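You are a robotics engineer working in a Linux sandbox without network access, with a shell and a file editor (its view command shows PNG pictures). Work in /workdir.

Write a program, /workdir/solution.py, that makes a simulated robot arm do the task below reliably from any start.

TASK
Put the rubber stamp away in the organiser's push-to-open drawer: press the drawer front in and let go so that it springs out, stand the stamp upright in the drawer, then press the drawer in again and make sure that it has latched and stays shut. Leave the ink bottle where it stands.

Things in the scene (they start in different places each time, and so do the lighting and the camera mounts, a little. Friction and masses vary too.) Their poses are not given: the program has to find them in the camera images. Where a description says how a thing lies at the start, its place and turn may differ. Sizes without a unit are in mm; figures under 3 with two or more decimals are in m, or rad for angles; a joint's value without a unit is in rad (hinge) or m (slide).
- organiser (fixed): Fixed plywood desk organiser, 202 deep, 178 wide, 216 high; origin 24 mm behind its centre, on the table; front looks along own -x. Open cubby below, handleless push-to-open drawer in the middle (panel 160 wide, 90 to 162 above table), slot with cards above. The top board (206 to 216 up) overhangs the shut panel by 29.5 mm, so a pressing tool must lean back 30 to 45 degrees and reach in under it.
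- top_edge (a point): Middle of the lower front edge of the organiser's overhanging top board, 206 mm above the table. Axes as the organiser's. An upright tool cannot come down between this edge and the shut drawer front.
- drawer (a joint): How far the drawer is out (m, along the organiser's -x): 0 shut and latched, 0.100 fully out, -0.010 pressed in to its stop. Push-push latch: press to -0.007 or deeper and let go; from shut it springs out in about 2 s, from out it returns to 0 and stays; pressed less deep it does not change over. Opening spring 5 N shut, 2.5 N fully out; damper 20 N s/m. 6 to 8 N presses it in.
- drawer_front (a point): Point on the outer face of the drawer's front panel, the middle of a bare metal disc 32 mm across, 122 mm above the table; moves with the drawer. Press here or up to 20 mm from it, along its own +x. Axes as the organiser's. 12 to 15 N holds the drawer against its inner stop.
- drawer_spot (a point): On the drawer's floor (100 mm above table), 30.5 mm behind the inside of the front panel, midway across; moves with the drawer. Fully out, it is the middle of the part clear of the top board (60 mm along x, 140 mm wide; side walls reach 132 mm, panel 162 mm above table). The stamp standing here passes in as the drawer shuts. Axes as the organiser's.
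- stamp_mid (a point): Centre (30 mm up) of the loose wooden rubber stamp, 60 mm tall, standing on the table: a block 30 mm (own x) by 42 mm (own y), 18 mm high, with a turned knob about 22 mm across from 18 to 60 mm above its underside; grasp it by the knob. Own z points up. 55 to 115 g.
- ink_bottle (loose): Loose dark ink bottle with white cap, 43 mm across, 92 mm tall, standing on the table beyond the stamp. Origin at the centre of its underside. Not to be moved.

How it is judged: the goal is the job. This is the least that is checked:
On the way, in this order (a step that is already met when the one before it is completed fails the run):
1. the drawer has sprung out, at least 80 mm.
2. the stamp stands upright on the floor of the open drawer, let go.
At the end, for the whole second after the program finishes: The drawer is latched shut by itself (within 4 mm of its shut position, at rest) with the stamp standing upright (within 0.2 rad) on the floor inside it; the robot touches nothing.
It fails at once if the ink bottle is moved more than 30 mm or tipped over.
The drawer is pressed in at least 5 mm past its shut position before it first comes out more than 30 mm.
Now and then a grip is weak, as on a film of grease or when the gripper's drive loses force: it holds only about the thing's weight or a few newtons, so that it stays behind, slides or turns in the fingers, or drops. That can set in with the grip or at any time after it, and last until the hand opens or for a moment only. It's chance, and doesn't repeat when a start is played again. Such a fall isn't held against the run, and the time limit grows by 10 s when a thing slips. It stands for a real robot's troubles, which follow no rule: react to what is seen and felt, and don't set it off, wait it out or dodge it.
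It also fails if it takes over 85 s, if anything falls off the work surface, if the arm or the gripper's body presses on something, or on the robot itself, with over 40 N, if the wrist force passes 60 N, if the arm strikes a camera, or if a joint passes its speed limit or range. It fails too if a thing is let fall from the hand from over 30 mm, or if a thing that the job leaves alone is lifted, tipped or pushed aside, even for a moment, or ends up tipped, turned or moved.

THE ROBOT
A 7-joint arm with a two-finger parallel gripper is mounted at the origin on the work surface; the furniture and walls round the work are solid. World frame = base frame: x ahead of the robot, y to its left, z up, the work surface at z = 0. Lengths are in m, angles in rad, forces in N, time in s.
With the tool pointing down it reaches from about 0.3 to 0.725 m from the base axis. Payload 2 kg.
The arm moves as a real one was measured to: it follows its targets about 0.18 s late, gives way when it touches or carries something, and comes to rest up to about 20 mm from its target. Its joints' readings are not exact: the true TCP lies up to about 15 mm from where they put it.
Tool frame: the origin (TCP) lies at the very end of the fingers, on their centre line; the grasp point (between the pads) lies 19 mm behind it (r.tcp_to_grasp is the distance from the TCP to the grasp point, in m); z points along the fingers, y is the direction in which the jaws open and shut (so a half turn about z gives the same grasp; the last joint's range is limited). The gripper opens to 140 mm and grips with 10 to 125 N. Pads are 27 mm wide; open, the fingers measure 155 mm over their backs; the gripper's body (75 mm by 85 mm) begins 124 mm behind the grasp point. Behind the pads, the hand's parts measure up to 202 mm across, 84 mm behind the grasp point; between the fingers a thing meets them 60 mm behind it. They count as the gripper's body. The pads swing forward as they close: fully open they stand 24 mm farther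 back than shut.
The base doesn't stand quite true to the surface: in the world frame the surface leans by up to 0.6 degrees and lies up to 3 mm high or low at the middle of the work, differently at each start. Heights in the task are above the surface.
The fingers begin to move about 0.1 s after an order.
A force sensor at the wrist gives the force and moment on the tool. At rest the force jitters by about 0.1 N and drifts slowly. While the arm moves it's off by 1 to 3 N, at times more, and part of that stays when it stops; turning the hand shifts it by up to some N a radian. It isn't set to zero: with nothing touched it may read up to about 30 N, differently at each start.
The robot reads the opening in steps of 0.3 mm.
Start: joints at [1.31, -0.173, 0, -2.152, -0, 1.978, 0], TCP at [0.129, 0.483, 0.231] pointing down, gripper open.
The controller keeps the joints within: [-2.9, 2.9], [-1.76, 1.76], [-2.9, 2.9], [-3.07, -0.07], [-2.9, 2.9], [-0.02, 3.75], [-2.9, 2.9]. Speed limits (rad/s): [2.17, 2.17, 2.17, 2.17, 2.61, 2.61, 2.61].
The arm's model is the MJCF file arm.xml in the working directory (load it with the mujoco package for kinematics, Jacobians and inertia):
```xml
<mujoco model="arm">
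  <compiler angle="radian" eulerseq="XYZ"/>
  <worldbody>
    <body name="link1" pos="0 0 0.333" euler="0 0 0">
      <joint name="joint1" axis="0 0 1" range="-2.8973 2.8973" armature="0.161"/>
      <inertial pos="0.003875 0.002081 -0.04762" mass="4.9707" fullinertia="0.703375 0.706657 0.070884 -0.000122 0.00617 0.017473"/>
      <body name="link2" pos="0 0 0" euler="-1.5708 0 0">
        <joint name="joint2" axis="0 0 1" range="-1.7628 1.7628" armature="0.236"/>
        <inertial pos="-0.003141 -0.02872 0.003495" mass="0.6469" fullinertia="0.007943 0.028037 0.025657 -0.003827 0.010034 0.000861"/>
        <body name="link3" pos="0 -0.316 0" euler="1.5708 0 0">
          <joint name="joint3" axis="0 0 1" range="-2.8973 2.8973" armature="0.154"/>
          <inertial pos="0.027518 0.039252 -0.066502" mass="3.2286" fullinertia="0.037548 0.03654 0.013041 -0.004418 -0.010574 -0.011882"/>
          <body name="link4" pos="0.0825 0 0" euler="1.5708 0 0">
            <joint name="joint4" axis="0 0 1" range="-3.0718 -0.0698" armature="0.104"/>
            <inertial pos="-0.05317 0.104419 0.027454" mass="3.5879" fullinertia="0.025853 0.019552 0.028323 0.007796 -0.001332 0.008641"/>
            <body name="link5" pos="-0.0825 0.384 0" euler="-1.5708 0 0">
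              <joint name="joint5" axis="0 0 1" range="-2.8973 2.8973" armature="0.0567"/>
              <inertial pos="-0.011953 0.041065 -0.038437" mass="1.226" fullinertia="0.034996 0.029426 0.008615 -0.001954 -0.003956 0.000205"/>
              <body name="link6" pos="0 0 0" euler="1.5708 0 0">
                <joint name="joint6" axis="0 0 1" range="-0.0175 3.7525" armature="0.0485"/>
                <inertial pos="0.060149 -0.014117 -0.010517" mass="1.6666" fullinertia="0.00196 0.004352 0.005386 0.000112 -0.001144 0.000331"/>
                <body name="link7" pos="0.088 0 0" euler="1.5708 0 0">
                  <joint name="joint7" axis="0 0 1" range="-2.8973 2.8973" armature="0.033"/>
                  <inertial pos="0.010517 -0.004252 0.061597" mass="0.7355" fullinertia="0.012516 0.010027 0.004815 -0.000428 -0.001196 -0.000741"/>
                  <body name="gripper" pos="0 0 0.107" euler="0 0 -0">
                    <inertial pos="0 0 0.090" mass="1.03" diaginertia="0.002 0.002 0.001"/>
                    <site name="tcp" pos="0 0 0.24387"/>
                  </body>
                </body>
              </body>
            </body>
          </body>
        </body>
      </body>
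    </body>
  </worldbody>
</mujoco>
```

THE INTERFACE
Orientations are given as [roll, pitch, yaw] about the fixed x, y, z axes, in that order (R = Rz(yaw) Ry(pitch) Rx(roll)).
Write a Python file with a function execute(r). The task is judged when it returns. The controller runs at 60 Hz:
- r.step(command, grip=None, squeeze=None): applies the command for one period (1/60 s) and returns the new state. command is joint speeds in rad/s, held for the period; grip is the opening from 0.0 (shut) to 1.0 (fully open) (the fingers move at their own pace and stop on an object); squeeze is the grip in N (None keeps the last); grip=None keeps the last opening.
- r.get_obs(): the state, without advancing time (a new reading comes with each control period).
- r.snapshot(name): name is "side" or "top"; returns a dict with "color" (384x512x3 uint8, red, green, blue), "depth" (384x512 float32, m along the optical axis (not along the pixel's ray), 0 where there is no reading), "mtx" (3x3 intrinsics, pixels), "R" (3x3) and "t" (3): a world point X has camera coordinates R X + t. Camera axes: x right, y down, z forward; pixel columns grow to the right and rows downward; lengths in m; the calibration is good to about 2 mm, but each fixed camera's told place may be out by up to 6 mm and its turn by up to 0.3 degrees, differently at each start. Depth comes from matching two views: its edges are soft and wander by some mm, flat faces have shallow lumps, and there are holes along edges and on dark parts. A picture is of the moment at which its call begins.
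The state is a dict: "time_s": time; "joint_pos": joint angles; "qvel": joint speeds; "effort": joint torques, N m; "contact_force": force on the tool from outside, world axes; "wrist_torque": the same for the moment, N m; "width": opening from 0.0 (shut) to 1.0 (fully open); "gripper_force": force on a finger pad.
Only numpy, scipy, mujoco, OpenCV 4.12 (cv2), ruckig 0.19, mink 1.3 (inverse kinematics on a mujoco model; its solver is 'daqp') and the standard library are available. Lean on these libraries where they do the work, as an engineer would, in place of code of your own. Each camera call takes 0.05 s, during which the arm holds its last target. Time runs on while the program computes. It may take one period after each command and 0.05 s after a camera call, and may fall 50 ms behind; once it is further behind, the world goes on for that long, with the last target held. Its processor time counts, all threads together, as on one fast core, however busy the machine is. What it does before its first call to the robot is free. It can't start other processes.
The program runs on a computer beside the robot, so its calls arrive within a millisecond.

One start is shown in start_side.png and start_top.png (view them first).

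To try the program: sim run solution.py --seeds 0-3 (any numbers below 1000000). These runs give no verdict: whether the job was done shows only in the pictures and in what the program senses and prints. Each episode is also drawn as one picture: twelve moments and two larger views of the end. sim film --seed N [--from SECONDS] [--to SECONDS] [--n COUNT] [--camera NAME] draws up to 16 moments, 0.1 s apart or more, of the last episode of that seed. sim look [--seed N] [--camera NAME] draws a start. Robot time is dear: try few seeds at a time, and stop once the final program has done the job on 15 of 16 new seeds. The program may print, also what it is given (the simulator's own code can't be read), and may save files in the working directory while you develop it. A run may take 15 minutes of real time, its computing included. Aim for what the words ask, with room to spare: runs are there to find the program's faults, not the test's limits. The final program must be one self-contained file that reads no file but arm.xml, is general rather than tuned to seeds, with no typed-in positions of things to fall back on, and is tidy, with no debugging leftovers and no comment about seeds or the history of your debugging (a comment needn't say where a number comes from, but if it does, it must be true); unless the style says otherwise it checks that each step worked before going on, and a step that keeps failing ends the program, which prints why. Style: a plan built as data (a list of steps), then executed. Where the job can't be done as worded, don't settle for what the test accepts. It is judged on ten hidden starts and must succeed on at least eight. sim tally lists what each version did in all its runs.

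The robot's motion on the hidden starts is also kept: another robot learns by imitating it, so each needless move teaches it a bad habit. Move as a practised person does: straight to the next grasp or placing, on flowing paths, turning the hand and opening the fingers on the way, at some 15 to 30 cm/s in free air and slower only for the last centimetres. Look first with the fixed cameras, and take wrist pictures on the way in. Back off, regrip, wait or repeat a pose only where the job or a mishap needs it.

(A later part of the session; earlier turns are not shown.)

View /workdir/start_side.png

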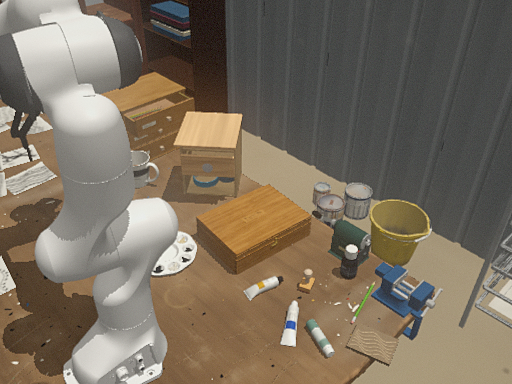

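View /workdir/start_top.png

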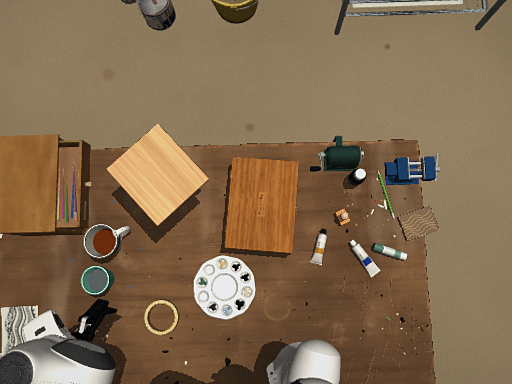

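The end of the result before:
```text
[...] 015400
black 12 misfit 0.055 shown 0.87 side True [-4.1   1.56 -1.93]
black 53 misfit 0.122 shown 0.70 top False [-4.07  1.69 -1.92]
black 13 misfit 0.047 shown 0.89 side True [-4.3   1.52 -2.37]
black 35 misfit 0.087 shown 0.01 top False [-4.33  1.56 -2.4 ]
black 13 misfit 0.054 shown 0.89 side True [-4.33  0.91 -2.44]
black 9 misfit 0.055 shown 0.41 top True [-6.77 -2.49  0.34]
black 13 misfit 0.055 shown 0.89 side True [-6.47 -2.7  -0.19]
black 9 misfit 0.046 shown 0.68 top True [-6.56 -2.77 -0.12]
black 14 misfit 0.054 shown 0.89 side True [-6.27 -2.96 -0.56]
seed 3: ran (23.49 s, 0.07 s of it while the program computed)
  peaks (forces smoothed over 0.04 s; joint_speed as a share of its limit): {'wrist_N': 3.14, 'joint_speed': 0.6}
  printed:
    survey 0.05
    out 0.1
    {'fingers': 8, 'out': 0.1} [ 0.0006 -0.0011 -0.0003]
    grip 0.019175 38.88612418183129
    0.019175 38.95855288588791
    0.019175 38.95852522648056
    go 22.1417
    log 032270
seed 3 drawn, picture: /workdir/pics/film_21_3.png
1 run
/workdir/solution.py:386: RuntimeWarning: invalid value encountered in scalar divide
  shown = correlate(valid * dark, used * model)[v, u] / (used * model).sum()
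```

```bash
cd /workdir; cp log/032270.pkl log/ex2.pkl; cat > v6.py <<'E'
import pickle,numpy as np,solution as S,cv2,mujoco,sys
L=pickle.load(open(sys.argv[1],'rb'));he=S.HandEye(mujoco.MjModel.from_xml_path('arm.xml'));t=[]
for n,o,s in L['shots'][-7:-2]:
    u=S.Camera(*L['cams'][n]).project(he.nominal(o['joint_pos']).origin).astype(int);t.append(cv2.resize(s['color'][u[1]-32:u[1]+32,u[0]-32:u[0]+32,::-1],None,fx=4,fy=4,interpolation=0))
b=np.hstack([cv2.resize(s['color'][100:340,130:450,::-1],None,fx=2,fy=2) for n,o,s in L['shots'][-2:]])
cv2.imwrite('pics/e.png',np.vstack([np.hstack(t),b]))
E
python v6.py log/ex2.pkl
```

View /workdir/pics/e.png

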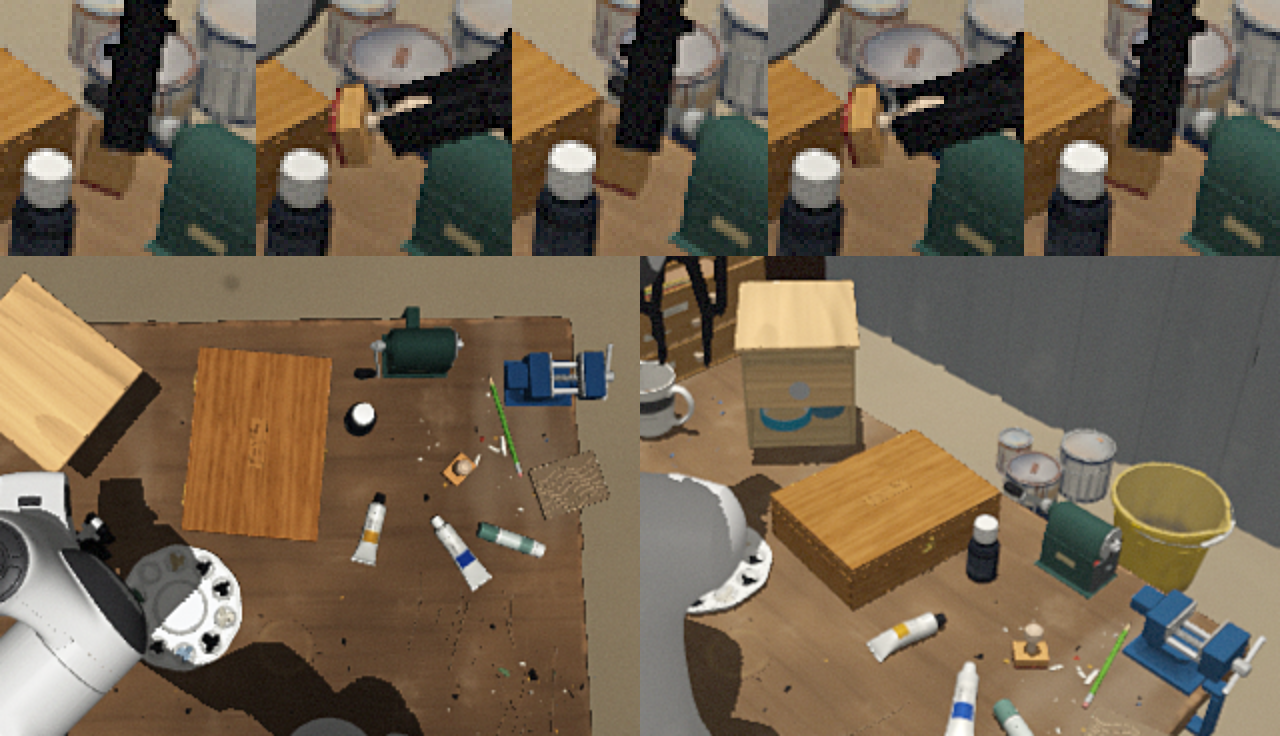

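```bash
cd /workdir; sim film --seed 3 --from 17.5 --to 21.5 --n 12; python an.py ex2 >/dev/null
```

```text
picture: /workdir/pics/part_0_3.png
```

View /workdir/pics/part_0_3.png

View /workdir/pics/plot.png

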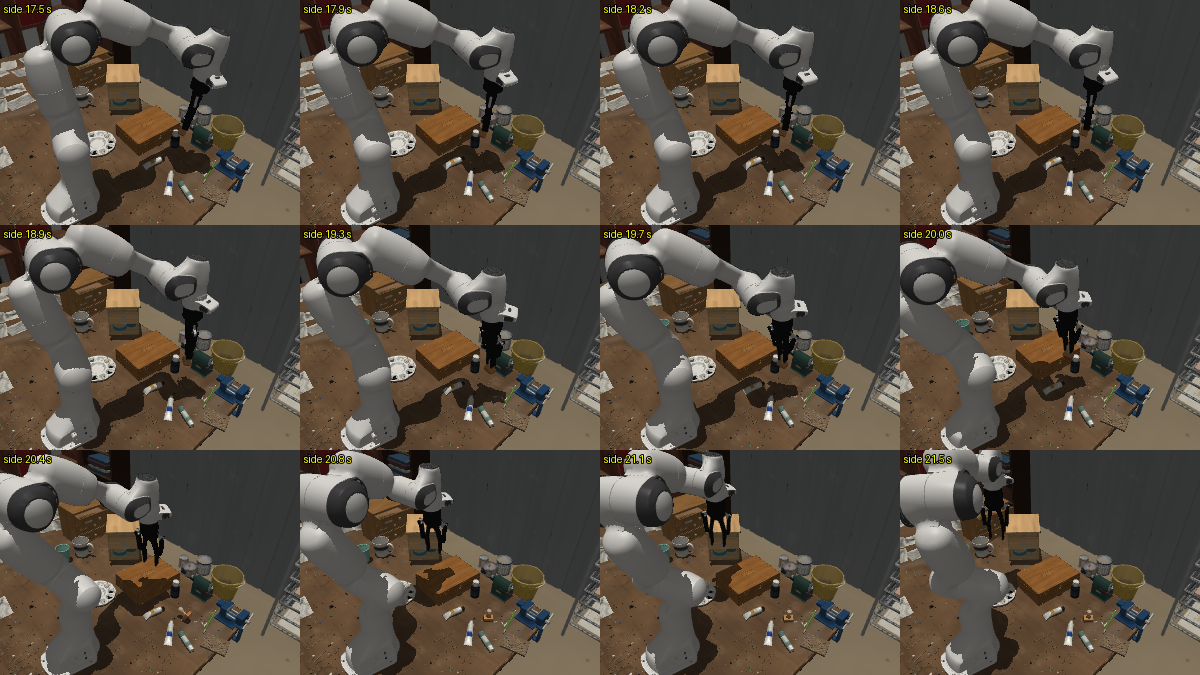

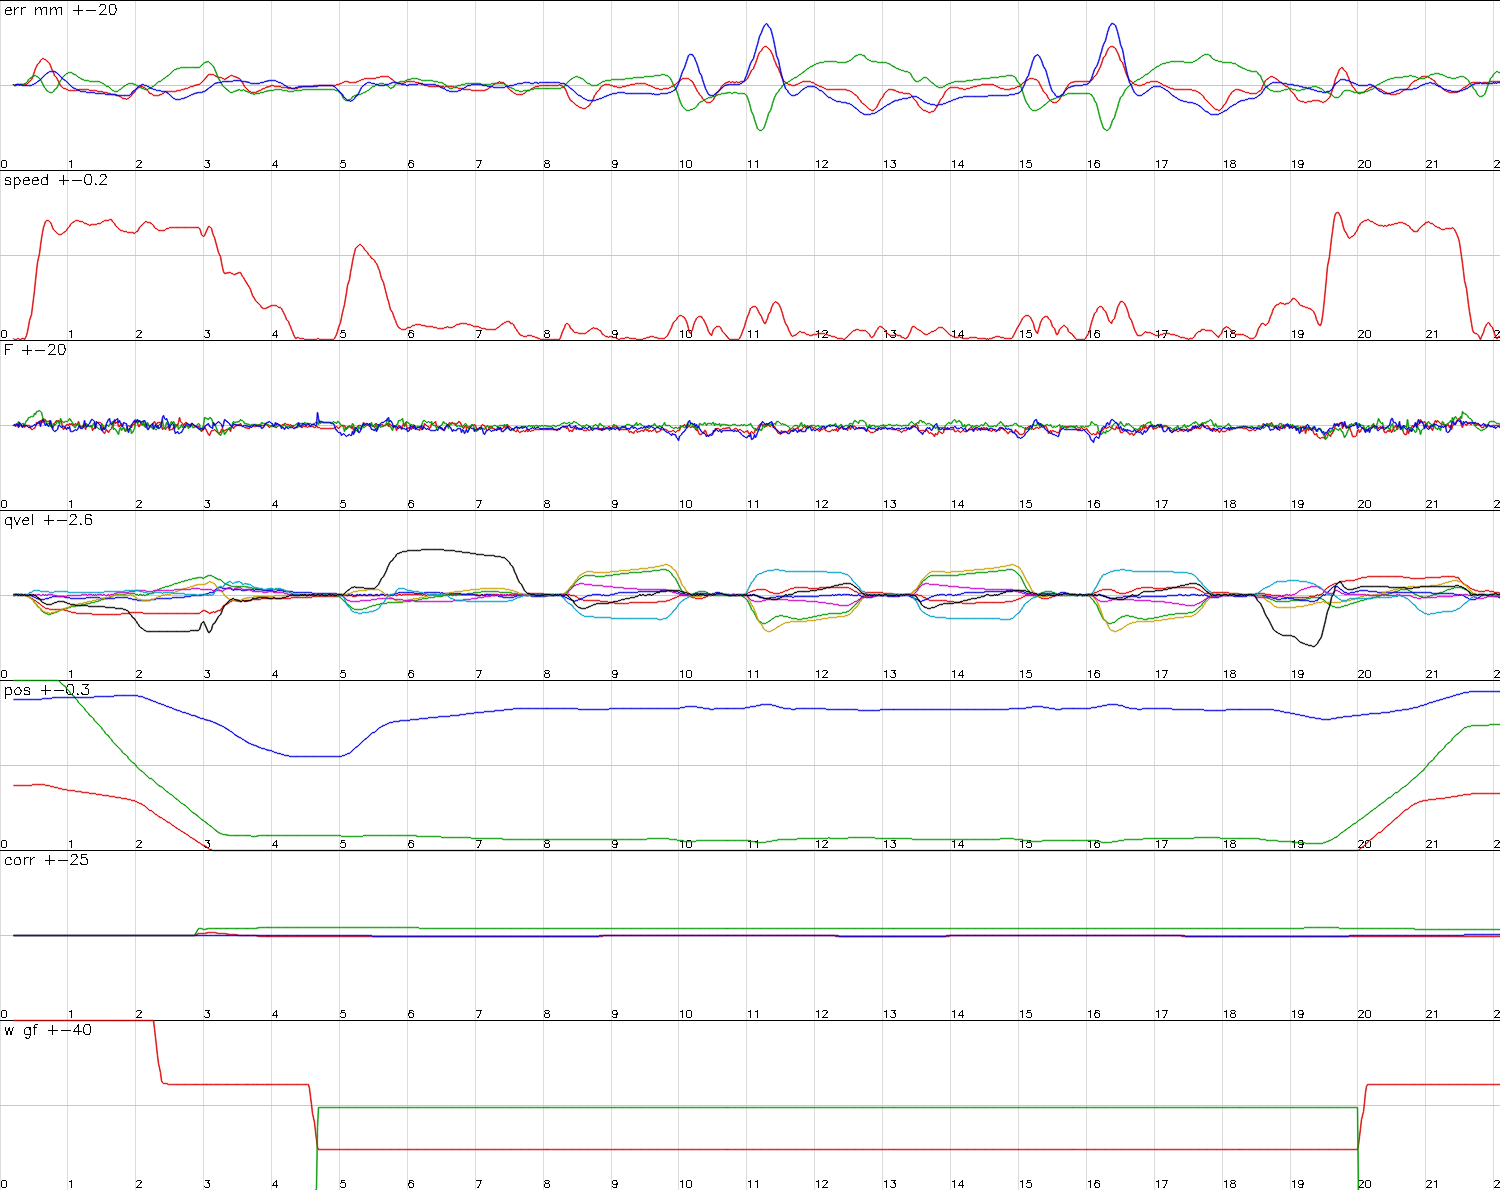

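```bash
cd /workdir; cp solution.py v1_solution.py; python - <<'E'
s=open('solution.py').read()
s=s.replace("DBG=0\n","")
s="\n".join(l for l in s.split("\n") if "if DBG" not in l)
s=s.replace("from collections import deque, namedtuple","from collections import Counter, deque, namedtuple").replace("from scipy.spatial import cKDTree\n","")
s=s.replace('''    """A step did not do what it was meant to."""
''','''    """A step did not do what it was meant to; REMEDIES says how the job goes on after each kind."""


class NotSeen(Failure):
    pass


class StillShut(Failure):
    pass


class NotLatched(Failure):
    pass


class WeakGrip(Failure):
    pass


class StampLost(Failure):
    pass


class StampAwkward(Failure):
    pass


class Blocked(Failure):
    pass
''')
s=s.replace('raise Failure("the organiser is not','raise NotSeen("the organiser is not')
s=s.replace("misfit[v, u] > 0.07 or shown < 0.25","misfit[v, u] > 0.09 or shown < 0.35").replace("/ (used * model).sum()","/ ((used * model).sum() + 1)")

# ---- stamp section
a=s.index("def upright(");b=s.index("def register(")
s=s[:a]+'''# How the stamp can rest: its turn from standing, and the height of its knob above what it rests on.
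STANDING = (np.eye(3), KNOB_Z)
LYING = [(rotvec([0, np.radians(96), 0]), KNOB_R),
         (rotvec([0, np.radians(105), 0]) @ rot_z(np.pi / 2), KNOB_R)]


def stamp_at(knob, yaw, rest=STANDING):
    axes = rot_z(yaw) @ rest[0]
    return Frame(knob - axes @ KNOB, axes)


def on_table(xy, yaw):
    return stamp_at(np.r_[xy, KNOB_Z], yaw)


def stands(stamp):
    return stamp.axes[2, 2] > 0.9


def standing_knobs(view):
    """(x, y) of every small, free-standing, warm-coloured lump as high as the stamp's knob."""
    cloud = view.camera.cloud(view.depth)
    z = cloud[..., 2]
    found = []
    for patch in blobs((z > 0.035) & (z < 0.3), 15):
        p = cloud[patch]
        centre = np.median(p, axis=0)
        spread = np.percentile(np.linalg.norm(p[:, :2] - centre[:2], axis=1), 90)
        red, _, blue = np.median(view.color[patch], axis=0)
        if 0.042 < np.percentile(p[:, 2], 85) < 0.070 and spread < 0.025 and red > 1.08 * blue:
            found.append(centre[:2])
    return found


def knob_near(view, xy):
    """(x, y) of what a view shows at the height of a knob standing on the table near xy, or None."""
    p = view.camera.cloud(view.depth).reshape(-1, 3)
    p = p[(np.abs(p[:, 2] - 0.057) < 0.013) & (np.linalg.norm(p[:, :2] - xy, axis=1) < 0.035)]
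    return np.median(p[:, :2], axis=0) if len(p) > 10 else None


def tint(color):
    """Colour features in which shadows count for little."""
    r, g, b = np.moveaxis(color.astype(np.float32) + 2, -1, 0)
    return np.stack([b / r, g / r, 0.1 * np.log(r)], axis=-1)


class StampPatch:
    """The pixels round the stamp in one view, scored against the stamp's drawn shape."""

    def __init__(self, view, centre, radius=0.05):
        self.camera = view.camera
        self.scale = view.camera.scale(centre)
        half = int(radius * self.scale)
        self.pixels = (np.mgrid[-half:half + 1, -half:half + 1].reshape(2, -1).T
                       + np.round(view.camera.project(centre)))
        self.tint = tint(self.cut(view.color))

    def cut(self, image):
        return sample(image, self.pixels[None])[0]

    def cover(self, stamp):
        """Share of each pixel covered by the block and by the knob."""
        hull = cv2.convexHull(self.camera.project(stamp.world(BLOCK_CORNERS)).astype(np.float32))[:, 0]
        normals = (np.roll(hull, -1, 0) - hull)[:, ::-1] * [1, -1]
        normals /= np.linalg.norm(normals, axis=1, keepdims=True)
        block = np.clip(0.5 - (normals @ self.pixels.T - (hull * normals).sum(1)[:, None]).max(0), 0, 1)
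        ball, foot = self.camera.project(stamp.world([KNOB, [0, 0, BLOCK[2]]]))
        d, neck = self.pixels - ball, foot - ball
        off_neck = d - np.clip(d @ neck / (neck @ neck + 1e-9), 0, 1)[:, None] * neck
        gap = np.minimum(np.hypot(*d.T) - KNOB_R * self.scale, np.hypot(*off_neck.T) - NECK_R * self.scale)
        knob = np.clip(0.5 - gap, 0, 1)
        if self.camera.R[2] @ stamp.axes[:, 2] > 0:
            return block, knob * (1 - block)
        return block * (1 - knob), knob

    def paint(self, colours, grounds, bonus=0.0):
        """Set what each pixel costs when taken for block or knob rather than for one of the backgrounds."""
        def cost(colour, cap):
            return np.minimum(np.linalg.norm(self.tint - colour, axis=1), cap)
        self.colours = colours
        ground = np.min([cost(g, 0.14) for g in grounds], axis=0) + bonus
        self.costs = [cost(colour, 0.16) - ground for colour in colours]

    def learn(self, stamp, trust):
        """Take the colours from the share `trust` of the block's yellowest and of the knob's palest pixels."""
        block, knob = self.cover(stamp)
        colours = []
        for part, sign in ((block > 0.9, 1), (knob > 0.9, -1)):
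            tints = self.tint[part]
            chosen = tints[np.argsort(sign * tints[:, 0])[:int(trust * len(tints))]]
            colours.append(np.median(chosen, axis=0) if len(chosen) else np.zeros(3))
        self.paint(colours, [np.median(self.tint[block + knob == 0], axis=0)])

    def cost(self, stamp):
        return sum(cover @ cost for cover, cost in zip(self.cover(stamp), self.costs))


def refine(cost, start, steps):
    simplex = np.vstack([np.zeros(len(start)), np.eye(len(start))])
    fit = minimize(lambda x: cost(start + x * steps), simplex[0], method="Nelder-Mead",
                   options=dict(initial_simplex=simplex, xatol=0.05, fatol=np.inf, maxfev=40 * len(start)))
    return fit.fun, start + fit.x * steps


StampFit = namedtuple("StampFit", "cost stamps colours")


def fit_standing_stamp(views, guesses):
    """Fit the stamp standing on the table, with a place for each view and one yaw; None if it isn't the stamp."""
    if any(guess is None for guess in guesses):
        return None
    patches = [StampPatch(view, np.r_[xy, 0.03]) for view, xy in zip(views, guesses)]
    places, yaw = list(guesses), 0.0
    yaws = np.radians(np.arange(0, 180, 7.5))
    for trust in (0.5, 0.8, 1.0):
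        for i, patch in enumerate(patches):
            patch.learn(on_table(places[i], yaw), trust)
            places[i] = refine(lambda xy: patch.cost(on_table(xy, yaw)), places[i], 0.003)[1]
        cost, yaw = min((sum(p.cost(on_table(xy, a)) for p, xy in zip(patches, places)), a) for a in yaws)
        if trust > 0.5:
            yaws = yaw + np.radians(np.arange(-10, 11, 2))
    colours = [patch.colours for patch in patches]
    if cost > -4 * len(views) or not all(block[0] + 0.1 < knob[0] < 1 for block, knob in colours):
        return None
    return StampFit(cost, [on_table(xy, yaw) for xy in places], colours)


def find_standing_stamp(top, side):
    fits = [fit_standing_stamp((top, side), (xy, knob_near(side, xy))) for xy in standing_knobs(top)]
    if not any(fits):
        raise NotSeen("the stamp is not in the pictures")
    return min(filter(None, fits), key=lambda fit: fit.cost)


def find_fallen_stamp(views, empties, colours, relief):
    """The stamp, standing or lying, wherever the top view shows a new lump of its size; None if there is none."""
    clouds = [view.camera.cloud(view.depth) for view in views]
    rise = clouds[0][..., 2] - relief.height(clouds[0], 0.005)
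    near_arm = ndimage.binary_dilation(rise > 0.085, iterations=4)
    lumps = blobs((rise > 0.010) & (clouds[0][..., 2] < 0.19) & ~near_arm & relief.covers(clouds[0]), 25)
    best = (-7.0, None)
    for lump in sorted(lumps, key=lambda pixels: -rise[pixels].sum())[:3]:
        centre = clouds[0][lump].mean(0)
        support = np.median(relief.height(clouds[0][lump]))
        patches = [StampPatch(view, centre, 0.06) for view in views]
        for patch, cloud, empty, own in zip(patches, clouds, empties, colours):
            points = patch.cut(cloud.astype(np.float32))
            raised = np.nan_to_num(np.clip((points[:, 2] - relief.height(points) - 0.008) / 0.006, -1, 1))
            patch.paint(own, [tint(patch.cut(empty.color)), np.median(patch.tint, axis=0)], 0.04 * raised)
        for rest in [STANDING] + LYING:
            def cost(x):
                return sum(patch.cost(stamp_at(x[:3], x[3], rest)) for patch in patches)

            starts = [np.r_[centre[:2] + (rot_z(yaw) @ rest[0])[:2, 2] * 0.027, support + rest[1], yaw]
                      for yaw in np.radians(np.arange(0, 360, 15))]
            value, x = refine(cost, min(starts, key=cost), np.array([0.005, 0.005, 0.003, 0.2]))
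            if value < best[0]:
                best = value, stamp_at(x[:3], x[3], rest)
    return best[1]


'''+s[b:]

a=s.index("# ------------------------------------------------------------------------------------------------- hand")
s=s[:a]+'''# -------------------------------------------------------------------------------------------- obstacles

class Relief:
    """Height map of the work within the arm's reach, with the stamp taken out and the drawer put in, open."""

    CELL, REACH = 0.004, 0.8

    def __init__(self, views, stamp, organiser):
        p = np.vstack([view.camera.cloud(view.depth).reshape(-1, 3) for view in views])
        p = p[self.covers(p) & (p[:, 2] > -0.02) & (p[:, 2] < 0.26)]
        p[np.linalg.norm(p[:, :2] - stamp.origin[:2], axis=1) < 0.034, 2] = 0
        heights = np.full([int(2 * self.REACH / self.CELL) + 1] * 2, -1.0, np.float32)
        np.maximum.at(heights, self.cells(p), p[:, 2].astype(np.float32))
        heights = np.where(heights < -0.5, cv2.dilate(heights, np.ones((3, 3))), heights)
        heights[heights < 0.008] = 0
        x, y = np.mgrid[PANEL_X - TRAVEL:0:0.002, -0.08:0.08:0.002].reshape(2, -1)
        z = np.where(x < 2 * SPOT_X, PANEL_TOP, np.where(np.abs(y) > 0.07, WALL_TOP, FLOOR_Z))
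        np.maximum.at(heights, self.cells(organiser.world(np.c_[x, y, z])), z.astype(np.float32))
        self.grown = {0: heights}

    def covers(self, p):
        return np.hypot(p[..., 0], p[..., 1]) < self.REACH

    def cells(self, p):
        xy = np.clip(np.nan_to_num(p[..., :2]), -self.REACH, self.REACH)
        return tuple(np.moveaxis(np.int32((xy + self.REACH) / self.CELL + 0.5), -1, 0))

    def height(self, p, radius=0.0):
        """Height of the highest thing within `radius` of each point."""
        n = round(radius / self.CELL)
        if n not in self.grown:
            self.grown[n] = cv2.dilate(self.grown[0], cv2.getStructuringElement(cv2.MORPH_ELLIPSE, (2 * n + 1,) * 2))
        return self.grown[n][self.cells(p)]

    def room(self, p):
        """Sideways gap, up to 16 mm, between the points and whatever stands higher; negative if they are in it."""
        for radius in (0.016, 0.012, 0.008, 0.004, 0.0):
            if (p[:, 2] > self.height(p, radius) - 0.008).all():
                return radius
        return -1.0


'''+s[a:]
s=s.replace("SPOT_X, FLOOR_Z = -0.0305, 0.100","SPOT_X, FLOOR_Z, WALL_TOP = -0.0305, 0.100, 0.132")
s=s.replace('''HAND_BODY = ''','''def hand_points(opening):
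    """Points all over the fingers and the gripper's body, in the tool frame."""
    body = np.array([list(product((-0.0375, 0.0375), (-0.065, 0.065), (-0.143, -0.25)))])
    solids = np.vstack([finger_parts(opening), body])
    first, second = np.triu_indices(8, 1)
    return np.unique(np.linspace(solids[:, first], solids[:, second], 7).reshape(-1, 3).round(3), axis=0)


HAND_BODY = ''')

# ---- arm
a=s.index("    def aim(self, pose):");b=s.index("    def servo(self):")
s=s[:a]+'''    def step_towards(self, ik, pose):
        """The joint step that takes `ik` to a pose, keeping the elbow up and the forearm untwisted."""
        rotation = mink.SO3.from_matrix(tool_axes(*pose[3:]))
        self.reach.set_target(mink.SE3.from_rotation_and_translation(rotation, pose[:3] - self.correction[1]))
        self.posture.set_target(ik.q * [1, 1, 0.97, 1, 0.98, 1, 1])
        return DT * mink.solve_ik(ik, [self.reach, self.posture], DT, "daqp", damping=1e-5, limits=self.limits)

    def can_follow(self, waypoints, relief):
        """Rehearse a path on the model: within the joints' range and speed, with the wrist clear of things?"""
        ik = mink.Configuration(self.model, self.joints[-1])
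        for pose in flowing_path(self.pose, waypoints)[0][::4]:
            step = self.step_towards(ik, pose)
            ik.integrate_inplace(step, 1.0)
            wrist = ik.data.xanchor[5:]
            if (np.abs(self.reach.compute_error(ik)).max() > 0.02 or (np.abs(step) > 4 * DT * self.MAX_SPEED).any()
                    or (wrist[:, 2] < relief.height(wrist, 0.07) + 0.085).any()):
                return False
        return True

    def aim(self, pose):
        """Advance the joint reference by one period; changes in the hand-eye estimate are eased in."""
        q = self.joints[-1]
        wanted = self.hand_eye.tool(q).origin - self.hand_eye.nominal(q).origin
        self.correction += 12 * DT * ([wanted, self.correction[0]] - self.correction)
        step = self.step_towards(self.ik, pose)
        self.ik.integrate_inplace(step / max(1, 1.3 * np.abs(step / (DT * self.MAX_SPEED)).max()), 1.0)
        self.joints.append(self.ik.q)
        self.pose, self.advance = pose, pose - self.pose

'''+s[b:]
s=s.replace('''        self.posture.set_target(np.zeros(7))
''','')
s=s.replace("self.pose = np.r_[tool.origin, tool.yaw, 0.0, 0.0]","self.pose, self.advance = np.r_[tool.origin, tool.yaw, 0.0, 0.0], np.zeros(6)")
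s=s.replace("        self.opening, self.squeeze = FULL_OPENING, GRIP_FORCE","        self.opening = FULL_OPENING").replace("squeeze=self.squeeze","squeeze=GRIP_FORCE")
s=s.replace('''    def hold(self, seconds''','''    def brake(self):
        """Come smoothly to rest from a move that was broken off."""
        advance = self.advance
        if np.abs(advance).max() > 0.05 * DT:
            for share in np.linspace(1, 0, 12):
                self.aim(self.pose + share * advance)
                self.servo()

    def hold(self, seconds''')
s=s.replace('''            if watch and watch(leg):
                return True
''','''            if watch and watch(leg):
                self.advance = np.zeros(6)
                return True
''')
a=s.index("class Push:")
s=s[:a]+'''class Push:
    """Feels for a force against `direction`, zeroing the sensor for as long as the tool is short of `point`."""

    def __init__(self, arm, direction, point):
        self.arm, self.direction, self.point = arm, direction, point
        self.zero = arm.force(20)

    def force(self):
        if (self.arm.tool().origin - self.point) @ self.direction < 0:
            self.zero = self.arm.force(10)
            return 0.0
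        return (self.zero - self.arm.force()) @ self.direction


# -------------------------------------------------------------------------------------------------- job

UP = np.array([0, 0, 1.0])
SAFE_HEIGHT = BOARD_TOP + 0.04


class Hold(namedtuple("Hold", "knob heading lean offset")):
    """A pose of the hand that has the stamp's knob, which is at `knob`, at `offset` in the tool frame."""

    @property
    def tool(self):
        axes = tool_axes(self.heading, self.lean)
        return Frame(self.knob - axes @ self.offset, axes)

    def above(self, height, speed, opening=None):
        return Waypoint(self.tool.origin + height * UP, self.heading, self.lean, speed, opening)


class Job:
    """What is known about the scene, and the steps that act on it."""

    def __init__(self, robot):
        self.robot, self.arm = robot, Arm(robot)
        self.in_pads = np.array([0, 0, -robot.tcp_to_grasp])
        self.hand = hand_points(OPENING)
        self.cameras = {}
        self.last_look = 0.0
        self.drawer_open = self.stowed = False

    # Seeing

    def view(self, name):
        self.arm.obs = self.robot.get_obs()
        self.last_look = self.arm.obs["time_s"]
        shot = self.robot.snapshot(name)
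        if name not in self.cameras:
            self.cameras[name] = levelled(Camera(shot["mtx"], shot["R"], shot["t"]), shot["depth"])
        return View(self.cameras[name], shot["color"], shot["depth"])

    def look_due(self, interval=0.22):
        return self.arm.obs["time_s"] - self.last_look > interval

    def sight_fingers(self, name, view=None):
        view = view or self.view(name)
        return self.arm.hand_eye.observe(view, self.empty[name], self.arm.obs)

    def drawer(self, view):
        out = drawer_out(view, self.organiser)
        return None if out is None else out - self.shut_reading

    def knob_in_drawer(self):
        """Does the top picture show the knob standing where it was put?  None if the arm hides the place."""
        view = self.view("top")
        knob = self.place.knob
        u, v = np.int32(view.camera.project(knob + KNOB_R * UP) + 0.5)
        z = view.camera.cloud(view.depth)[v - 5:v + 6, u - 5:u + 6, 2]
        if (z > BOARD_TOP + 0.02).any() or np.isnan(z).mean() > 0.3:
            return None
        return bool((np.abs(z - knob[2] - 0.008) < 0.010).sum() >= 10)

    # Waypoints

    def at_organiser(self, x, y, z, lean, speed, opening=None):
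        return Waypoint(self.organiser.world([x, y, z]), self.organiser.yaw, lean, speed, opening)

    def at_panel(self, x, z, lean, speed, opening=None):
        """The shut fingertips' leading edge at (x, z) in the organiser's frame.

        The hand is rolled so that it leans towards the robot's base, which keeps the wrist from spinning.
        """
        tip, heading = self.organiser.world([x, 0, z]), self.organiser.yaw
        askew = np.clip(wrap(np.arctan2(tip[1], tip[0]) - heading), -0.5, 0.5)
        roll = np.arcsin(np.tan(lean) * np.tan(askew))
        return Waypoint(tip - PAD_HALF_WIDTH * tool_axes(heading, lean, roll)[:, 0], heading, lean, speed, opening, roll)

    def straight_up(self, height, speed=0.2):
        """A waypoint over the hand at `height`, or none if the hand is that high already."""
        x, y, z, heading, lean, roll = self.arm.pose
        return [Waypoint(np.array([x, y, height]), heading, lean, speed, None, roll)] if z < height - 0.005 else []

    def back_from_panel(self):
        """Out from under the top board and up over the way of the drawer."""
        return [self.at_panel(-0.030, 0.135, 0.75 * PRESS_LEAN, 0.2), self.at_panel(-0.070, 0.200, 0.5 * PRESS_LEAN, FAST)]

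    def way_to(self, hold):
        """From wherever the hand is to a point over `hold`, opening the fingers on the way."""
        over = hold.above(0.115, FAST, OPENING)
        x, y, z = self.organiser.local(self.arm.pose[:3])
        if x > 0 and abs(y) < BOARD_WIDTH / 2 and z < PANEL_TOP:
            return self.back_from_panel() + [over]
        if np.linalg.norm((over.position - self.arm.pose[:3])[:2]) < 0.04:
            return []
        return self.straight_up(SAFE_HEIGHT) + [hold.above(SAFE_HEIGHT - hold.tool.origin[2], FAST, OPENING)]

    def way_between(self, grasp, place):
        """Lift the stamp and bring it over a place on the table."""
        line = np.linspace(grasp.knob, place.knob, 30)
        clear = min(self.relief.height(line, 0.08).max(), BOARD_TOP) + KNOB_Z + 0.04
        return [hold.above(max(clear - hold.knob[2], 0.06), 0.2) for hold in (grasp, place)]

    # Choosing holds

    def room(self, hold):
        return self.relief.room(hold.tool.world(self.hand))

    def choose_stowing(self):
        """Choose a hold from which the stamp can go into the drawer long side across; False if there is none."""
        knob = self.stamp.world(KNOB)
        easiest = (np.arctan2(knob[1], knob[0]) + self.organiser.yaw) / 2
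        square = easiest + wrap(self.stamp.yaw - easiest, np.pi)
        options = []
        for flip, skew in product((-np.pi, 0, np.pi), (-0.4, -0.2, 0, 0.2, 0.4)):
            hold = Hold(knob, square + flip + skew, CARRY_LEAN, self.in_pads)
            turn = abs(hold.heading - easiest)
            if turn < 2.0:
                options.append((min(self.room(hold), 0.012) - 0.012 * abs(skew) - 0.003 * turn, skew, hold))
        _, skew, self.grasp = max(options, key=lambda option: option[0])
        spot = self.organiser.world([SPOT_X, 0, FLOOR_Z + KNOB_Z])
        self.place = Hold(spot, self.organiser.yaw + skew / 2, CARRY_LEAN, self.in_pads)
        return self.room(self.grasp) >= 0

    def shifts(self):
        """Ways to bring a fallen stamp back to where it first stood, as (merit, grasp, place).

        A lying stamp is stood up by a hand that leans one way to take it and the other way to put it down.
        Where there is no room to lean so far, it is laid down again with its knob away from the robot.
        """
        knob, axis = self.stamp.world(KNOB), self.stamp.axes[:, 2]
        outwards = np.arctan2(knob[1], knob[0])
        home = np.arctan2(self.home[1], self.home[0])
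        if stands(self.stamp):
            for turn in np.arange(-1.6, 1.7, 0.4):
                heading = outwards + turn
                yield (-0.002 * abs(turn), Hold(knob, heading, 0.0, self.in_pads),
                       Hold(self.home, home + wrap(heading - self.stamp.yaw, np.pi), 0.0, self.in_pads))
            return
        tilt = np.arccos(axis[2])
        along = np.arctan2(-axis[1], -axis[0])
        for sign, lean in product((1, -1), np.radians([55, 47, 40, 20, 0, -20])):
            heading = outwards + wrap(along + (sign < 0) * np.pi - outwards)
            low_corner = np.array([-np.sign(sign * lean) * PAD_HALF_WIDTH, 0, 0])
            offset = low_corner + tool_axes(heading, sign * lean).T @ UP * (KNOB_R - 0.002)
            grasp = Hold(knob, heading, sign * lean, offset)
            for turn in np.arange(-3, 4) * 0.5:
                wrist_out = home + wrap(turn + (sign < 0) * np.pi)
                if tilt - lean < np.radians(62):
                    for place_heading, place_lean in ((wrist_out, sign * (lean - tilt)),):
                        yield (0.02 - 0.01 * abs(lean - tilt / 2) - 0.001 * abs(place_heading - heading), grasp,
                               Hold(self.home, place_heading, place_lean, offset))
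            for turn in (-1.2, -0.6, 0, 0.6, 1.2):
                place_heading = home + wrap(turn + (sign > 0) * np.pi)
                yield (-0.01 * abs(lean) - 0.002 * abs(turn) - 0.001 * abs(place_heading - heading), grasp,
                       Hold(np.r_[self.home[:2], KNOB_R], place_heading, sign * lean, offset))

    def choose_shift(self):
        options = [(merit + min(self.room(grasp), self.room(place), 0.012), grasp, place)
                   for merit, grasp, place in self.shifts()]
        unreachable = set()
        for score, grasp, place in sorted(options, key=lambda option: -option[0]):
            if score < -0.5 or (grasp.heading, grasp.lean) in unreachable:
                continue
            path = self.way_to(grasp) + [grasp.above(0, NEAR)]
            if not self.arm.can_follow(path, self.relief):
                unreachable.add((grasp.heading, grasp.lean))
            elif self.arm.can_follow(path + self.way_between(grasp, place) + [place.above(0, NEAR)], self.relief):
                self.grasp, self.place = grasp, place
                return
        raise Failure("the stamp lies where the hand cannot take it")

    # Steps

    def survey(self):
        top, side = self.view("top"), self.view("side")
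        board = fit_board(top, rough_board(top))
        self.organiser = board_frame(board)
        _, (self.stamp, side_stamp), self.colours = find_standing_stamp(top, side)
        side_board = board_frame(fit_board(side, board + np.r_[(side_stamp.origin - self.stamp.origin)[:2], 0]))
        seen = np.vstack([side_board.world(BOARD_CORNERS), side_stamp.world([KNOB] * 4)])
        true = np.vstack([self.organiser.world(BOARD_CORNERS), self.stamp.world([KNOB] * 4)])
        self.cameras["side"] = register(side.camera, side.camera.project(seen), true)
        side = side._replace(camera=self.cameras["side"])
        self.shut_reading = drawer_out(side, self.organiser)
        if self.shut_reading is None or abs(self.shut_reading) > 0.02:
            raise NotSeen("no shut drawer front is seen under the organiser's top board")
        self.empty = {"top": without_stamp(top, self.stamp), "side": without_stamp(side, self.stamp)}
        self.relief = Relief((top, side), self.stamp, self.organiser)
        self.home = self.stamp.world(KNOB)
        if not self.choose_stowing():
            raise NotSeen("no room is seen for the fingers round the stamp")

    def press(self, approach, panel_x, watch=None):
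        """Follow `approach`, which meets the panel at about `panel_x`, and go on to the drawer's inner stop."""
        inwards = self.organiser.axes[:, 0]
        push = Push(self.arm, inwards, self.at_panel(panel_x - 0.018, PRESS_Z, PRESS_LEAN, CREEP).position)

        def at_stop(leg):
            if watch:
                watch(leg)
            return leg > 0 and push.force() > PRESS_FORCE

        stopped = self.arm.move(approach + [self.at_panel(PANEL_X + OVERTRAVEL + 0.03, PRESS_Z, PRESS_LEAN, CREEP)], at_stop)
        tip = self.arm.tool().world([PAD_HALF_WIDTH, 0, 0])
        miss = PANEL_X + OVERTRAVEL - self.organiser.local(tip)[0]
        print("press %.4f" % miss)  # DEV
        if stopped:
            H = inwards @ self.arm.hand_eye.sensitivity(self.arm.obs["joint_pos"], tip)
            self.arm.hand_eye.update(H[None], np.array([miss]), np.array([[0.002 ** 2]]))

    def press_open(self):
        names = deque(["side", "top"])

        def watch(leg):
            x, y, _ = self.organiser.local(self.arm.tool().origin)
            if abs(y) < 0.06 and x < PANEL_X - 0.015 and self.arm.width() < 0.002 and self.look_due():
                self.sight_fingers(names[0] if self.arm.pose[4] > 0.8 * PRESS_LEAN else "side")
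                names.rotate()

        rise = self.straight_up(0.16) if self.arm.pose[2] < 0.15 else []
        self.press(rise + [self.at_panel(-0.060, 0.150, 0.62 * PRESS_LEAN, FAST, 0.0),
                           self.at_panel(PANEL_X - 0.022, PRESS_Z, 0.93 * PRESS_LEAN, NEAR),
                           self.at_panel(PANEL_X - 0.005, PRESS_Z, PRESS_LEAN, 0.05)], PANEL_X, watch)

    def reach(self):
        """Go to the stamp, checking on the way that the drawer has come out and where the fingers really are."""
        goal = self.grasp.tool.origin
        lying = not stands(self.stamp)
        path = self.way_to(self.grasp) + [self.grasp.above(0.045, 0.16, OPENING)]
        path += [self.grasp.above(0.012, 0.08), self.grasp.above(-0.010, 0.02)] if lying else [self.grasp.above(0, 0.08)]
        push = Push(self.arm, -UP, goal + (0.012 if lying else 0.05) * UP)
        sightings = []

        def watch(leg):
            away = self.arm.tool().origin - goal
            if np.linalg.norm(away[:2]) < 0.10 and away[2] > 0.025 and self.look_due():
                view = self.view("side")
                sightings.append(self.sight_fingers("side", view))
                self.check_drawer_out(view)
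            return leg >= len(path) - 2 and push.force() > (TOUCH_FORCE if lying else 8)

        touched = self.arm.move(path, watch)
        print("reach", sightings, touched, (self.arm.tool().origin - goal).round(4))  # DEV
        if touched and (not lying or self.arm.tool().origin[2] > goal[2] + 0.008):
            raise StampLost("the fingers met something on the way down to the stamp")
        if touched:
            self.arm.move([Waypoint(self.arm.tool().origin + 0.003 * UP, self.grasp.heading, self.grasp.lean, CREEP)])
        for _ in range(6):
            if self.drawer_open:
                return
            self.check_drawer_out(self.view("side"))
            self.arm.hold(0.0 if self.drawer_open else 0.3)
        raise Failure("the drawer is not seen to come fully out")

    def check_drawer_out(self, view):
        out = None if self.drawer_open else self.drawer(view)
        if out is not None:
            print("out %.4f" % out)  # DEV
            if out < 0.01:
                raise StillShut("the drawer did not spring out")
            self.drawer_open = out > 0.088

    def grip(self):
        self.arm.opening = 0.0
        firm = self.arm.hold(0.7, until=lambda: self.arm.obs["gripper_force"] > 0.5 * GRIP_FORCE)
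        self.arm.hold(0.05)
        print("grip %.4f %.1f" % (self.arm.width(), self.arm.obs["gripper_force"]))  # DEV
        if not self.holding():
            raise StampLost("the knob is not between the fingers")
        if not firm:
            raise WeakGrip("the fingers hardly press on the knob")

    def holding(self):
        return 0.010 < self.arm.width() < 0.030

    def lower(self, approach):
        """Carry the stamp along `approach`, then lower it until it is felt to stand at the chosen place."""
        goal = self.place.tool.origin
        path = approach + [self.place.above(0.018, NEAR), self.place.above(-0.010, CREEP)]
        touch = Push(self.arm, -UP, goal + 0.024 * UP)
        bump = Push(self.arm, -UP, approach[-1].position - 0.01 * UP)

        def watch(leg):
            if not self.holding():
                raise StampLost("the stamp slipped out of the fingers")
            return max(touch.force() / TOUCH_FORCE, bump.force() / 8) > 1 and leg >= len(approach)

        self.arm.move(path, watch)
        print("down", (self.arm.tool().origin - goal).round(4), self.arm.width())  # DEV
        if self.arm.tool().origin[2] > goal[2] + 0.028:
            raise Blocked("the stamp met something on the way down")

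    def stand_in_drawer(self):
        height = PANEL_TOP - FLOOR_Z + 0.028
        over = self.place.above(height, 0.22)
        side = np.sign(self.organiser.local(self.grasp.knob)[1])
        beside = over.position + self.organiser.axes @ [-0.03, 0.12 * side, 0]
        lift = min(0.125, over.position[2] - self.grasp.tool.origin[2])
        self.lower([self.grasp.above(lift, 0.22), over._replace(position=beside, speed=FAST), over])

    def put_on_table(self):
        self.lower(self.way_between(self.grasp, self.place))

    def take_back(self):
        """Return the stamp in the hand to where it was taken from."""
        self.place = self.grasp
        self.lower(self.straight_up(SAFE_HEIGHT) + [self.grasp.above(SAFE_HEIGHT - self.grasp.tool.origin[2], FAST)])

    def let_go(self):
        self.arm.opening = OPENING
        if not self.arm.hold(0.8, until=lambda: self.arm.width() > OPENING - 0.010):
            raise Failure("the fingers do not open")

    def find_stamp(self):
        """Find the stamp again after a mishap, moving the arm out of the cameras' way unless it stayed behind."""
        self.arm.opening, self.stowed = OPENING, False
        lost = self.arm.pose[:3]
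        if stands(self.stamp) and np.linalg.norm((lost - self.stamp.origin)[:2]) < 0.03 and self.stamp.origin[2] < 0.005:
            self.arm.move(self.straight_up(0.10) or [self.grasp.above(lost[2] - self.grasp.tool.origin[2], NEAR)])
            side = self.view("side")
            fit = fit_standing_stamp([side], [knob_near(side, self.stamp.origin[:2])])
            if fit and np.linalg.norm(fit.stamps[0].origin - self.stamp.origin) < 0.02:
                self.stamp = fit.stamps[0]
                if self.choose_stowing():
                    return
        bearing = np.arctan2(lost[1], lost[0])
        for aside in (0.7, -0.7) if bearing < 0.15 else (-0.7, 0.7):
            lookout = rot_z(bearing + aside) @ [0.42, 0, SAFE_HEIGHT]
            self.arm.move(self.straight_up(SAFE_HEIGHT - 0.02) + [Waypoint(lookout, bearing + aside, 0.0, FAST)])
            stamp = find_fallen_stamp([self.view("top"), self.view("side")], self.empty.values(), self.colours, self.relief)
            if stamp:
                break
        else:
            raise Failure("the stamp is nowhere to be seen")
        self.stamp = stamp
        print("found", stamp.world(KNOB).round(4), stamp.axes[:, 2].round(2), stamp.axes[:, 0].round(2))  # DEV
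        x, y, z = self.organiser.local(stamp.origin)
        if stands(stamp) and x > 2 * SPOT_X and abs(y) < 0.07 and abs(z - FLOOR_Z) < 0.008:
            self.stowed, self.place = True, self.place._replace(knob=stamp.world(KNOB))
        elif not (stands(stamp) and self.choose_stowing()):
            self.choose_shift()
            print("shift", self.grasp, self.place)  # DEV
            raise StampAwkward("the stamp cannot go into the drawer from where it " + ("stands" if stands(stamp) else "lies"))

    def press_shut(self):
        """Go over the panel and push it home, checking on the way that the stamp stands in the drawer."""
        out_x, over = PANEL_X - TRAVEL, PANEL_TOP + 0.030
        inside = self.arm.pose[2] < PANEL_TOP
        path = [self.at_organiser(SPOT_X - 0.008, 0, over, CARRY_LEAN, 0.18)] if inside else []
        path += [self.at_panel(out_x - 0.025, over, CARRY_LEAN, 0.2, 0.0),
                 self.at_panel(out_x - 0.020, PRESS_Z, CARRY_LEAN, 0.2),
                 self.at_panel(out_x + 0.005, PRESS_Z, 1.2 * CARRY_LEAN, 0.08),
                 self.at_panel(PANEL_X - 0.008, PRESS_Z, PRESS_LEAN, NEAR)]

        def watch(leg):
            x = self.organiser.local(self.arm.tool().origin)[0]
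            if not self.stowed and x < out_x - 0.020 and self.look_due():
                seen = self.knob_in_drawer()
                print("knob", seen)  # DEV
                if seen is False:
                    raise StampLost("the stamp is not standing in the drawer")
                self.stowed = bool(seen)

        self.press(path, out_x, watch)

    def withdraw(self):
        self.arm.move(self.back_from_panel())
        for wait in (0.1, 0.4):
            self.arm.hold(wait)
            out = self.drawer(self.view("side"))
            print("end", out)  # DEV
            if out is None:
                raise Failure("the drawer front is hidden, so the latch cannot be checked")
            if out > 0.006:
                self.arm.hold(1.0)
                raise NotLatched("the drawer did not stay shut")


# ------------------------------------------------------------------------------------------------- plan

Step = namedtuple("Step", "name action unless_stowed", defaults=[False])

LOOK = [Step("find the organiser and the stamp", Job.survey)]
OPEN = [Step("press the drawer in", Job.press_open)]
REACH = [Step("reach for the stamp", Job.reach, True)]
GRIP = [Step("grip the knob", Job.grip, True)]
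LET_GO = [Step("let go", Job.let_go, True)]
STOW = [Step("stand the stamp in the drawer", Job.stand_in_drawer, True)] + LET_GO
SHUT = [Step("press the drawer shut", Job.press_shut), Step("see that it has latched", Job.withdraw)]
FIND = [Step("find the stamp again", Job.find_stamp)]
SHIFT = [Step("put the stamp on the table", Job.put_on_table)] + LET_GO
RETURN = [Step("take the stamp back", Job.take_back)] + LET_GO

PLAN = LOOK + OPEN + REACH + GRIP + STOW + SHUT

REMEDIES = {
    NotSeen: PLAN,
    StillShut: OPEN + REACH + GRIP + STOW + SHUT,
    WeakGrip: LET_GO + FIND + REACH + GRIP + STOW + SHUT,
    StampLost: FIND + REACH + GRIP + STOW + SHUT,
    StampAwkward: REACH + GRIP + SHIFT + FIND + REACH + GRIP + STOW + SHUT,
    Blocked: RETURN + FIND + REACH + GRIP + STOW + SHUT,
    NotLatched: SHUT,
}
ATTEMPTS = 4


def execute(r):
    job, steps, failures = Job(r), deque(PLAN), Counter()
    while steps:
        step = steps.popleft()
        if step.unless_stowed and job.stowed:
            continue
        try:
            step.action(job)
        except Failure as failure:
            job.arm.brake()
            failures[step.name] += 1
            print(f"{job.arm.obs['time_s']:.1f} s, {step.name}: {failure}")
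            if type(failure) not in REMEDIES or failures[step.name] == ATTEMPTS:
                print("Giving up.")
                return
            steps = deque(REMEDIES[type(failure)])
    print("Done: the drawer is latched" + (" with the stamp standing in it." if job.stowed else
                                           "; the stamp was felt to stand in it, but the arm hid it from the camera."))
'''
s=s.replace('''def register(''','''def without_stamp(view, stamp):
    """The view with the stamp painted out."""
    hull = cv2.convexHull(np.int32(view.camera.project(stamp.world(BLOCK_CORNERS * [1.3, 1.3, 3.6]))))
    mask = cv2.fillConvexPoly(np.zeros(view.depth.shape, np.uint8), hull, 1)
    return view._replace(color=cv2.inpaint(view.color, mask, 3, cv2.INPAINT_TELEA))


def register(''')
s=s.replace('''                    for place_heading, place_lean in ((wrist_out, sign * (lean - tilt)),):
                        yield (0.02 - 0.01 * abs(lean - tilt / 2) - 0.001 * abs(place_heading - heading), grasp,
                               Hold(self.home, place_heading, place_lean, offset))
''','''                    yield (0.03 - 0.01 * abs(lean - tilt / 2) - 0.001 * abs(wrist_out - heading), grasp,
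                           Hold(self.home, wrist_out, sign * (lean - tilt), offset))
''')
open('solution.py','w').write(s)
E
cat > t1.py <<'E'
from util import *
import solution as S, time
class R:
    tcp_to_grasp=.0188
    def __init__(s,d): s.d=d
    def get_obs(s): return s.d['obs']
    def snapshot(s,n): return s.d[n][s.k]
for d in D:
  for k in (0,1,2):
    r=R(d);r.k=k;j=S.Job(r);t=time.process_time();j.survey();t1=time.process_time()
    print('%.2f'%(t1-t),j.stamp.origin[:2],'%.0f %.0f'%(np.degrees(j.stamp.yaw),np.degrees(j.grasp.heading)),j.room(j.grasp),end=' | ')
  vs=[j.view('top'),j.view('side')];r.k=0;vs=[j.view('top'),j.view('side')];t=time.process_time()
  f=S.find_fallen_stamp(vs,j.empty.values(),j.colours,j.relief);print('%.2f'%(time.process_time()-t),f and (f.origin,round(np.degrees(f.yaw)%180),S.stands(f)))
save('h',up(cm(j.relief.grown[0][::-1,::-1][:220,50:330],0,.22),4))
E
export OMP_NUM_THREADS=1 OPENBLAS_NUM_THREADS=1; python t1.py
```

View /workdir/pics/h.png

```text
0.15 [ 0.4327 -0.2242] 47 47 0.016 | 0.16 [ 0.4328 -0.2242] 47 47 0.016 | 0.13 [ 0.4328 -0.2241] 47 47 0.016 | 0.11 (array([ 0.4327, -0.224 ,  0.0006]), 48, np.True_)
0.13 [ 0.442  -0.0619] 20 21 0.016 | 0.13 [ 0.442  -0.0619] 23 23 0.016 | 0.13 [ 0.442  -0.0619] 23 23 0.016 | 0.09 (array([ 0.4422, -0.0618,  0.0003]), 21, np.True_)
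0.13 [ 0.4761 -0.1541] 152 -28 0.016 | 0.13 [ 0.4761 -0.1541] 152 -28 0.016 | 0.12 [ 0.4761 -0.154 ] 152 -28 0.016 | 0.11 (array([ 0.4759, -0.154 ,  0.0009]), 152, np.True_)
0.12 [ 0.4566 -0.1221] 75 75 0.016 | 0.12 [ 0.4565 -0.1222] 75 75 0.016 | 0.11 [ 0.4565 -0.1221] 75 75 0.016 | 0.10 (array([ 0.4563, -0.122 ,  0.0008]), 75, np.True_)
0.11 [ 0.424  -0.2023] 73 73 0.016 | 0.12 [ 0.4239 -0.2023] 73 73 0.016 | 0.12 [ 0.424  -0.2022] 73 73 0.016 | 0.10 (array([ 0.4237, -0.2025,  0.0008]), 73, np.True_)
0.12 [ 0.403  -0.2363] 144 -35 0.016 | 0.13 [ 0.4032 -0.2365] 144 -36 0.016 | 0.12 [ 0.4031 -0.2365] 144 -36 0.016 | 0.12 (array([ 0.4032, -0.2363, -0.0004]), 144, np.True_)
0.12 [ 0.4447 -0.1163] 36 36 0.016 | 0.12 [ 0.4447 -0.1163] 36 36 0.016 | 0.12 [ 0.4447 -0.1164] 36 36 0.016 | 0.11 (array([ 0.4445, -0.1164,  0.001 ]), 34, np.True_)
0.11 [ 0.4968 -0.1534] 68 68 0.016 | 0.12 [ 0.4969 -0.1532] 68 68 0.016 | 0.12 [ 0.4969 -0.1533] 68 68 0.016 | 0.11 (array([ 0.4969, -0.1533,  0.0001]), 68, np.True_)
0.13 [ 0.4862 -0.0769] 58 58 0.016 | 0.12 [ 0.4862 -0.0766] 56 56 0.016 | 0.12 [ 0.4863 -0.0765] 56 56 0.016 | 0.10 (array([ 0.486 , -0.0766,  0.0014]), 56, np.True_)
0.15 [ 0.5072 -0.1609] 128 -52 0.016 | 0.13 [ 0.5071 -0.1608] 128 -52 0.016 | 0.13 [ 0.5072 -0.1609] 128 -53 0.016 | 0.10 (array([ 0.5073, -0.1609,  0.0002]), 127, np.True_)
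0.13 [ 0.5011 -0.211 ] 112 -68 0.016 | 0.14 [ 0.5012 -0.2109] 112 -68 0.016 | 0.13 [ 0.5011 -0.2108] 112 -68 0.016 | 0.09 (array([ 0.5009, -0.211 ,  0.0012]), 112, np.True_)
0.12 [ 0.4085 -0.1886] 55 54 0.016 | 0.12 [ 0.4085 -0.1887] 55 55 0.016 | 0.12 [ 0.4085 -0.1887] 55 55 0.016 | 0.10 (array([ 0.4086, -0.1887,  0.    ]), 55, np.True_)
```

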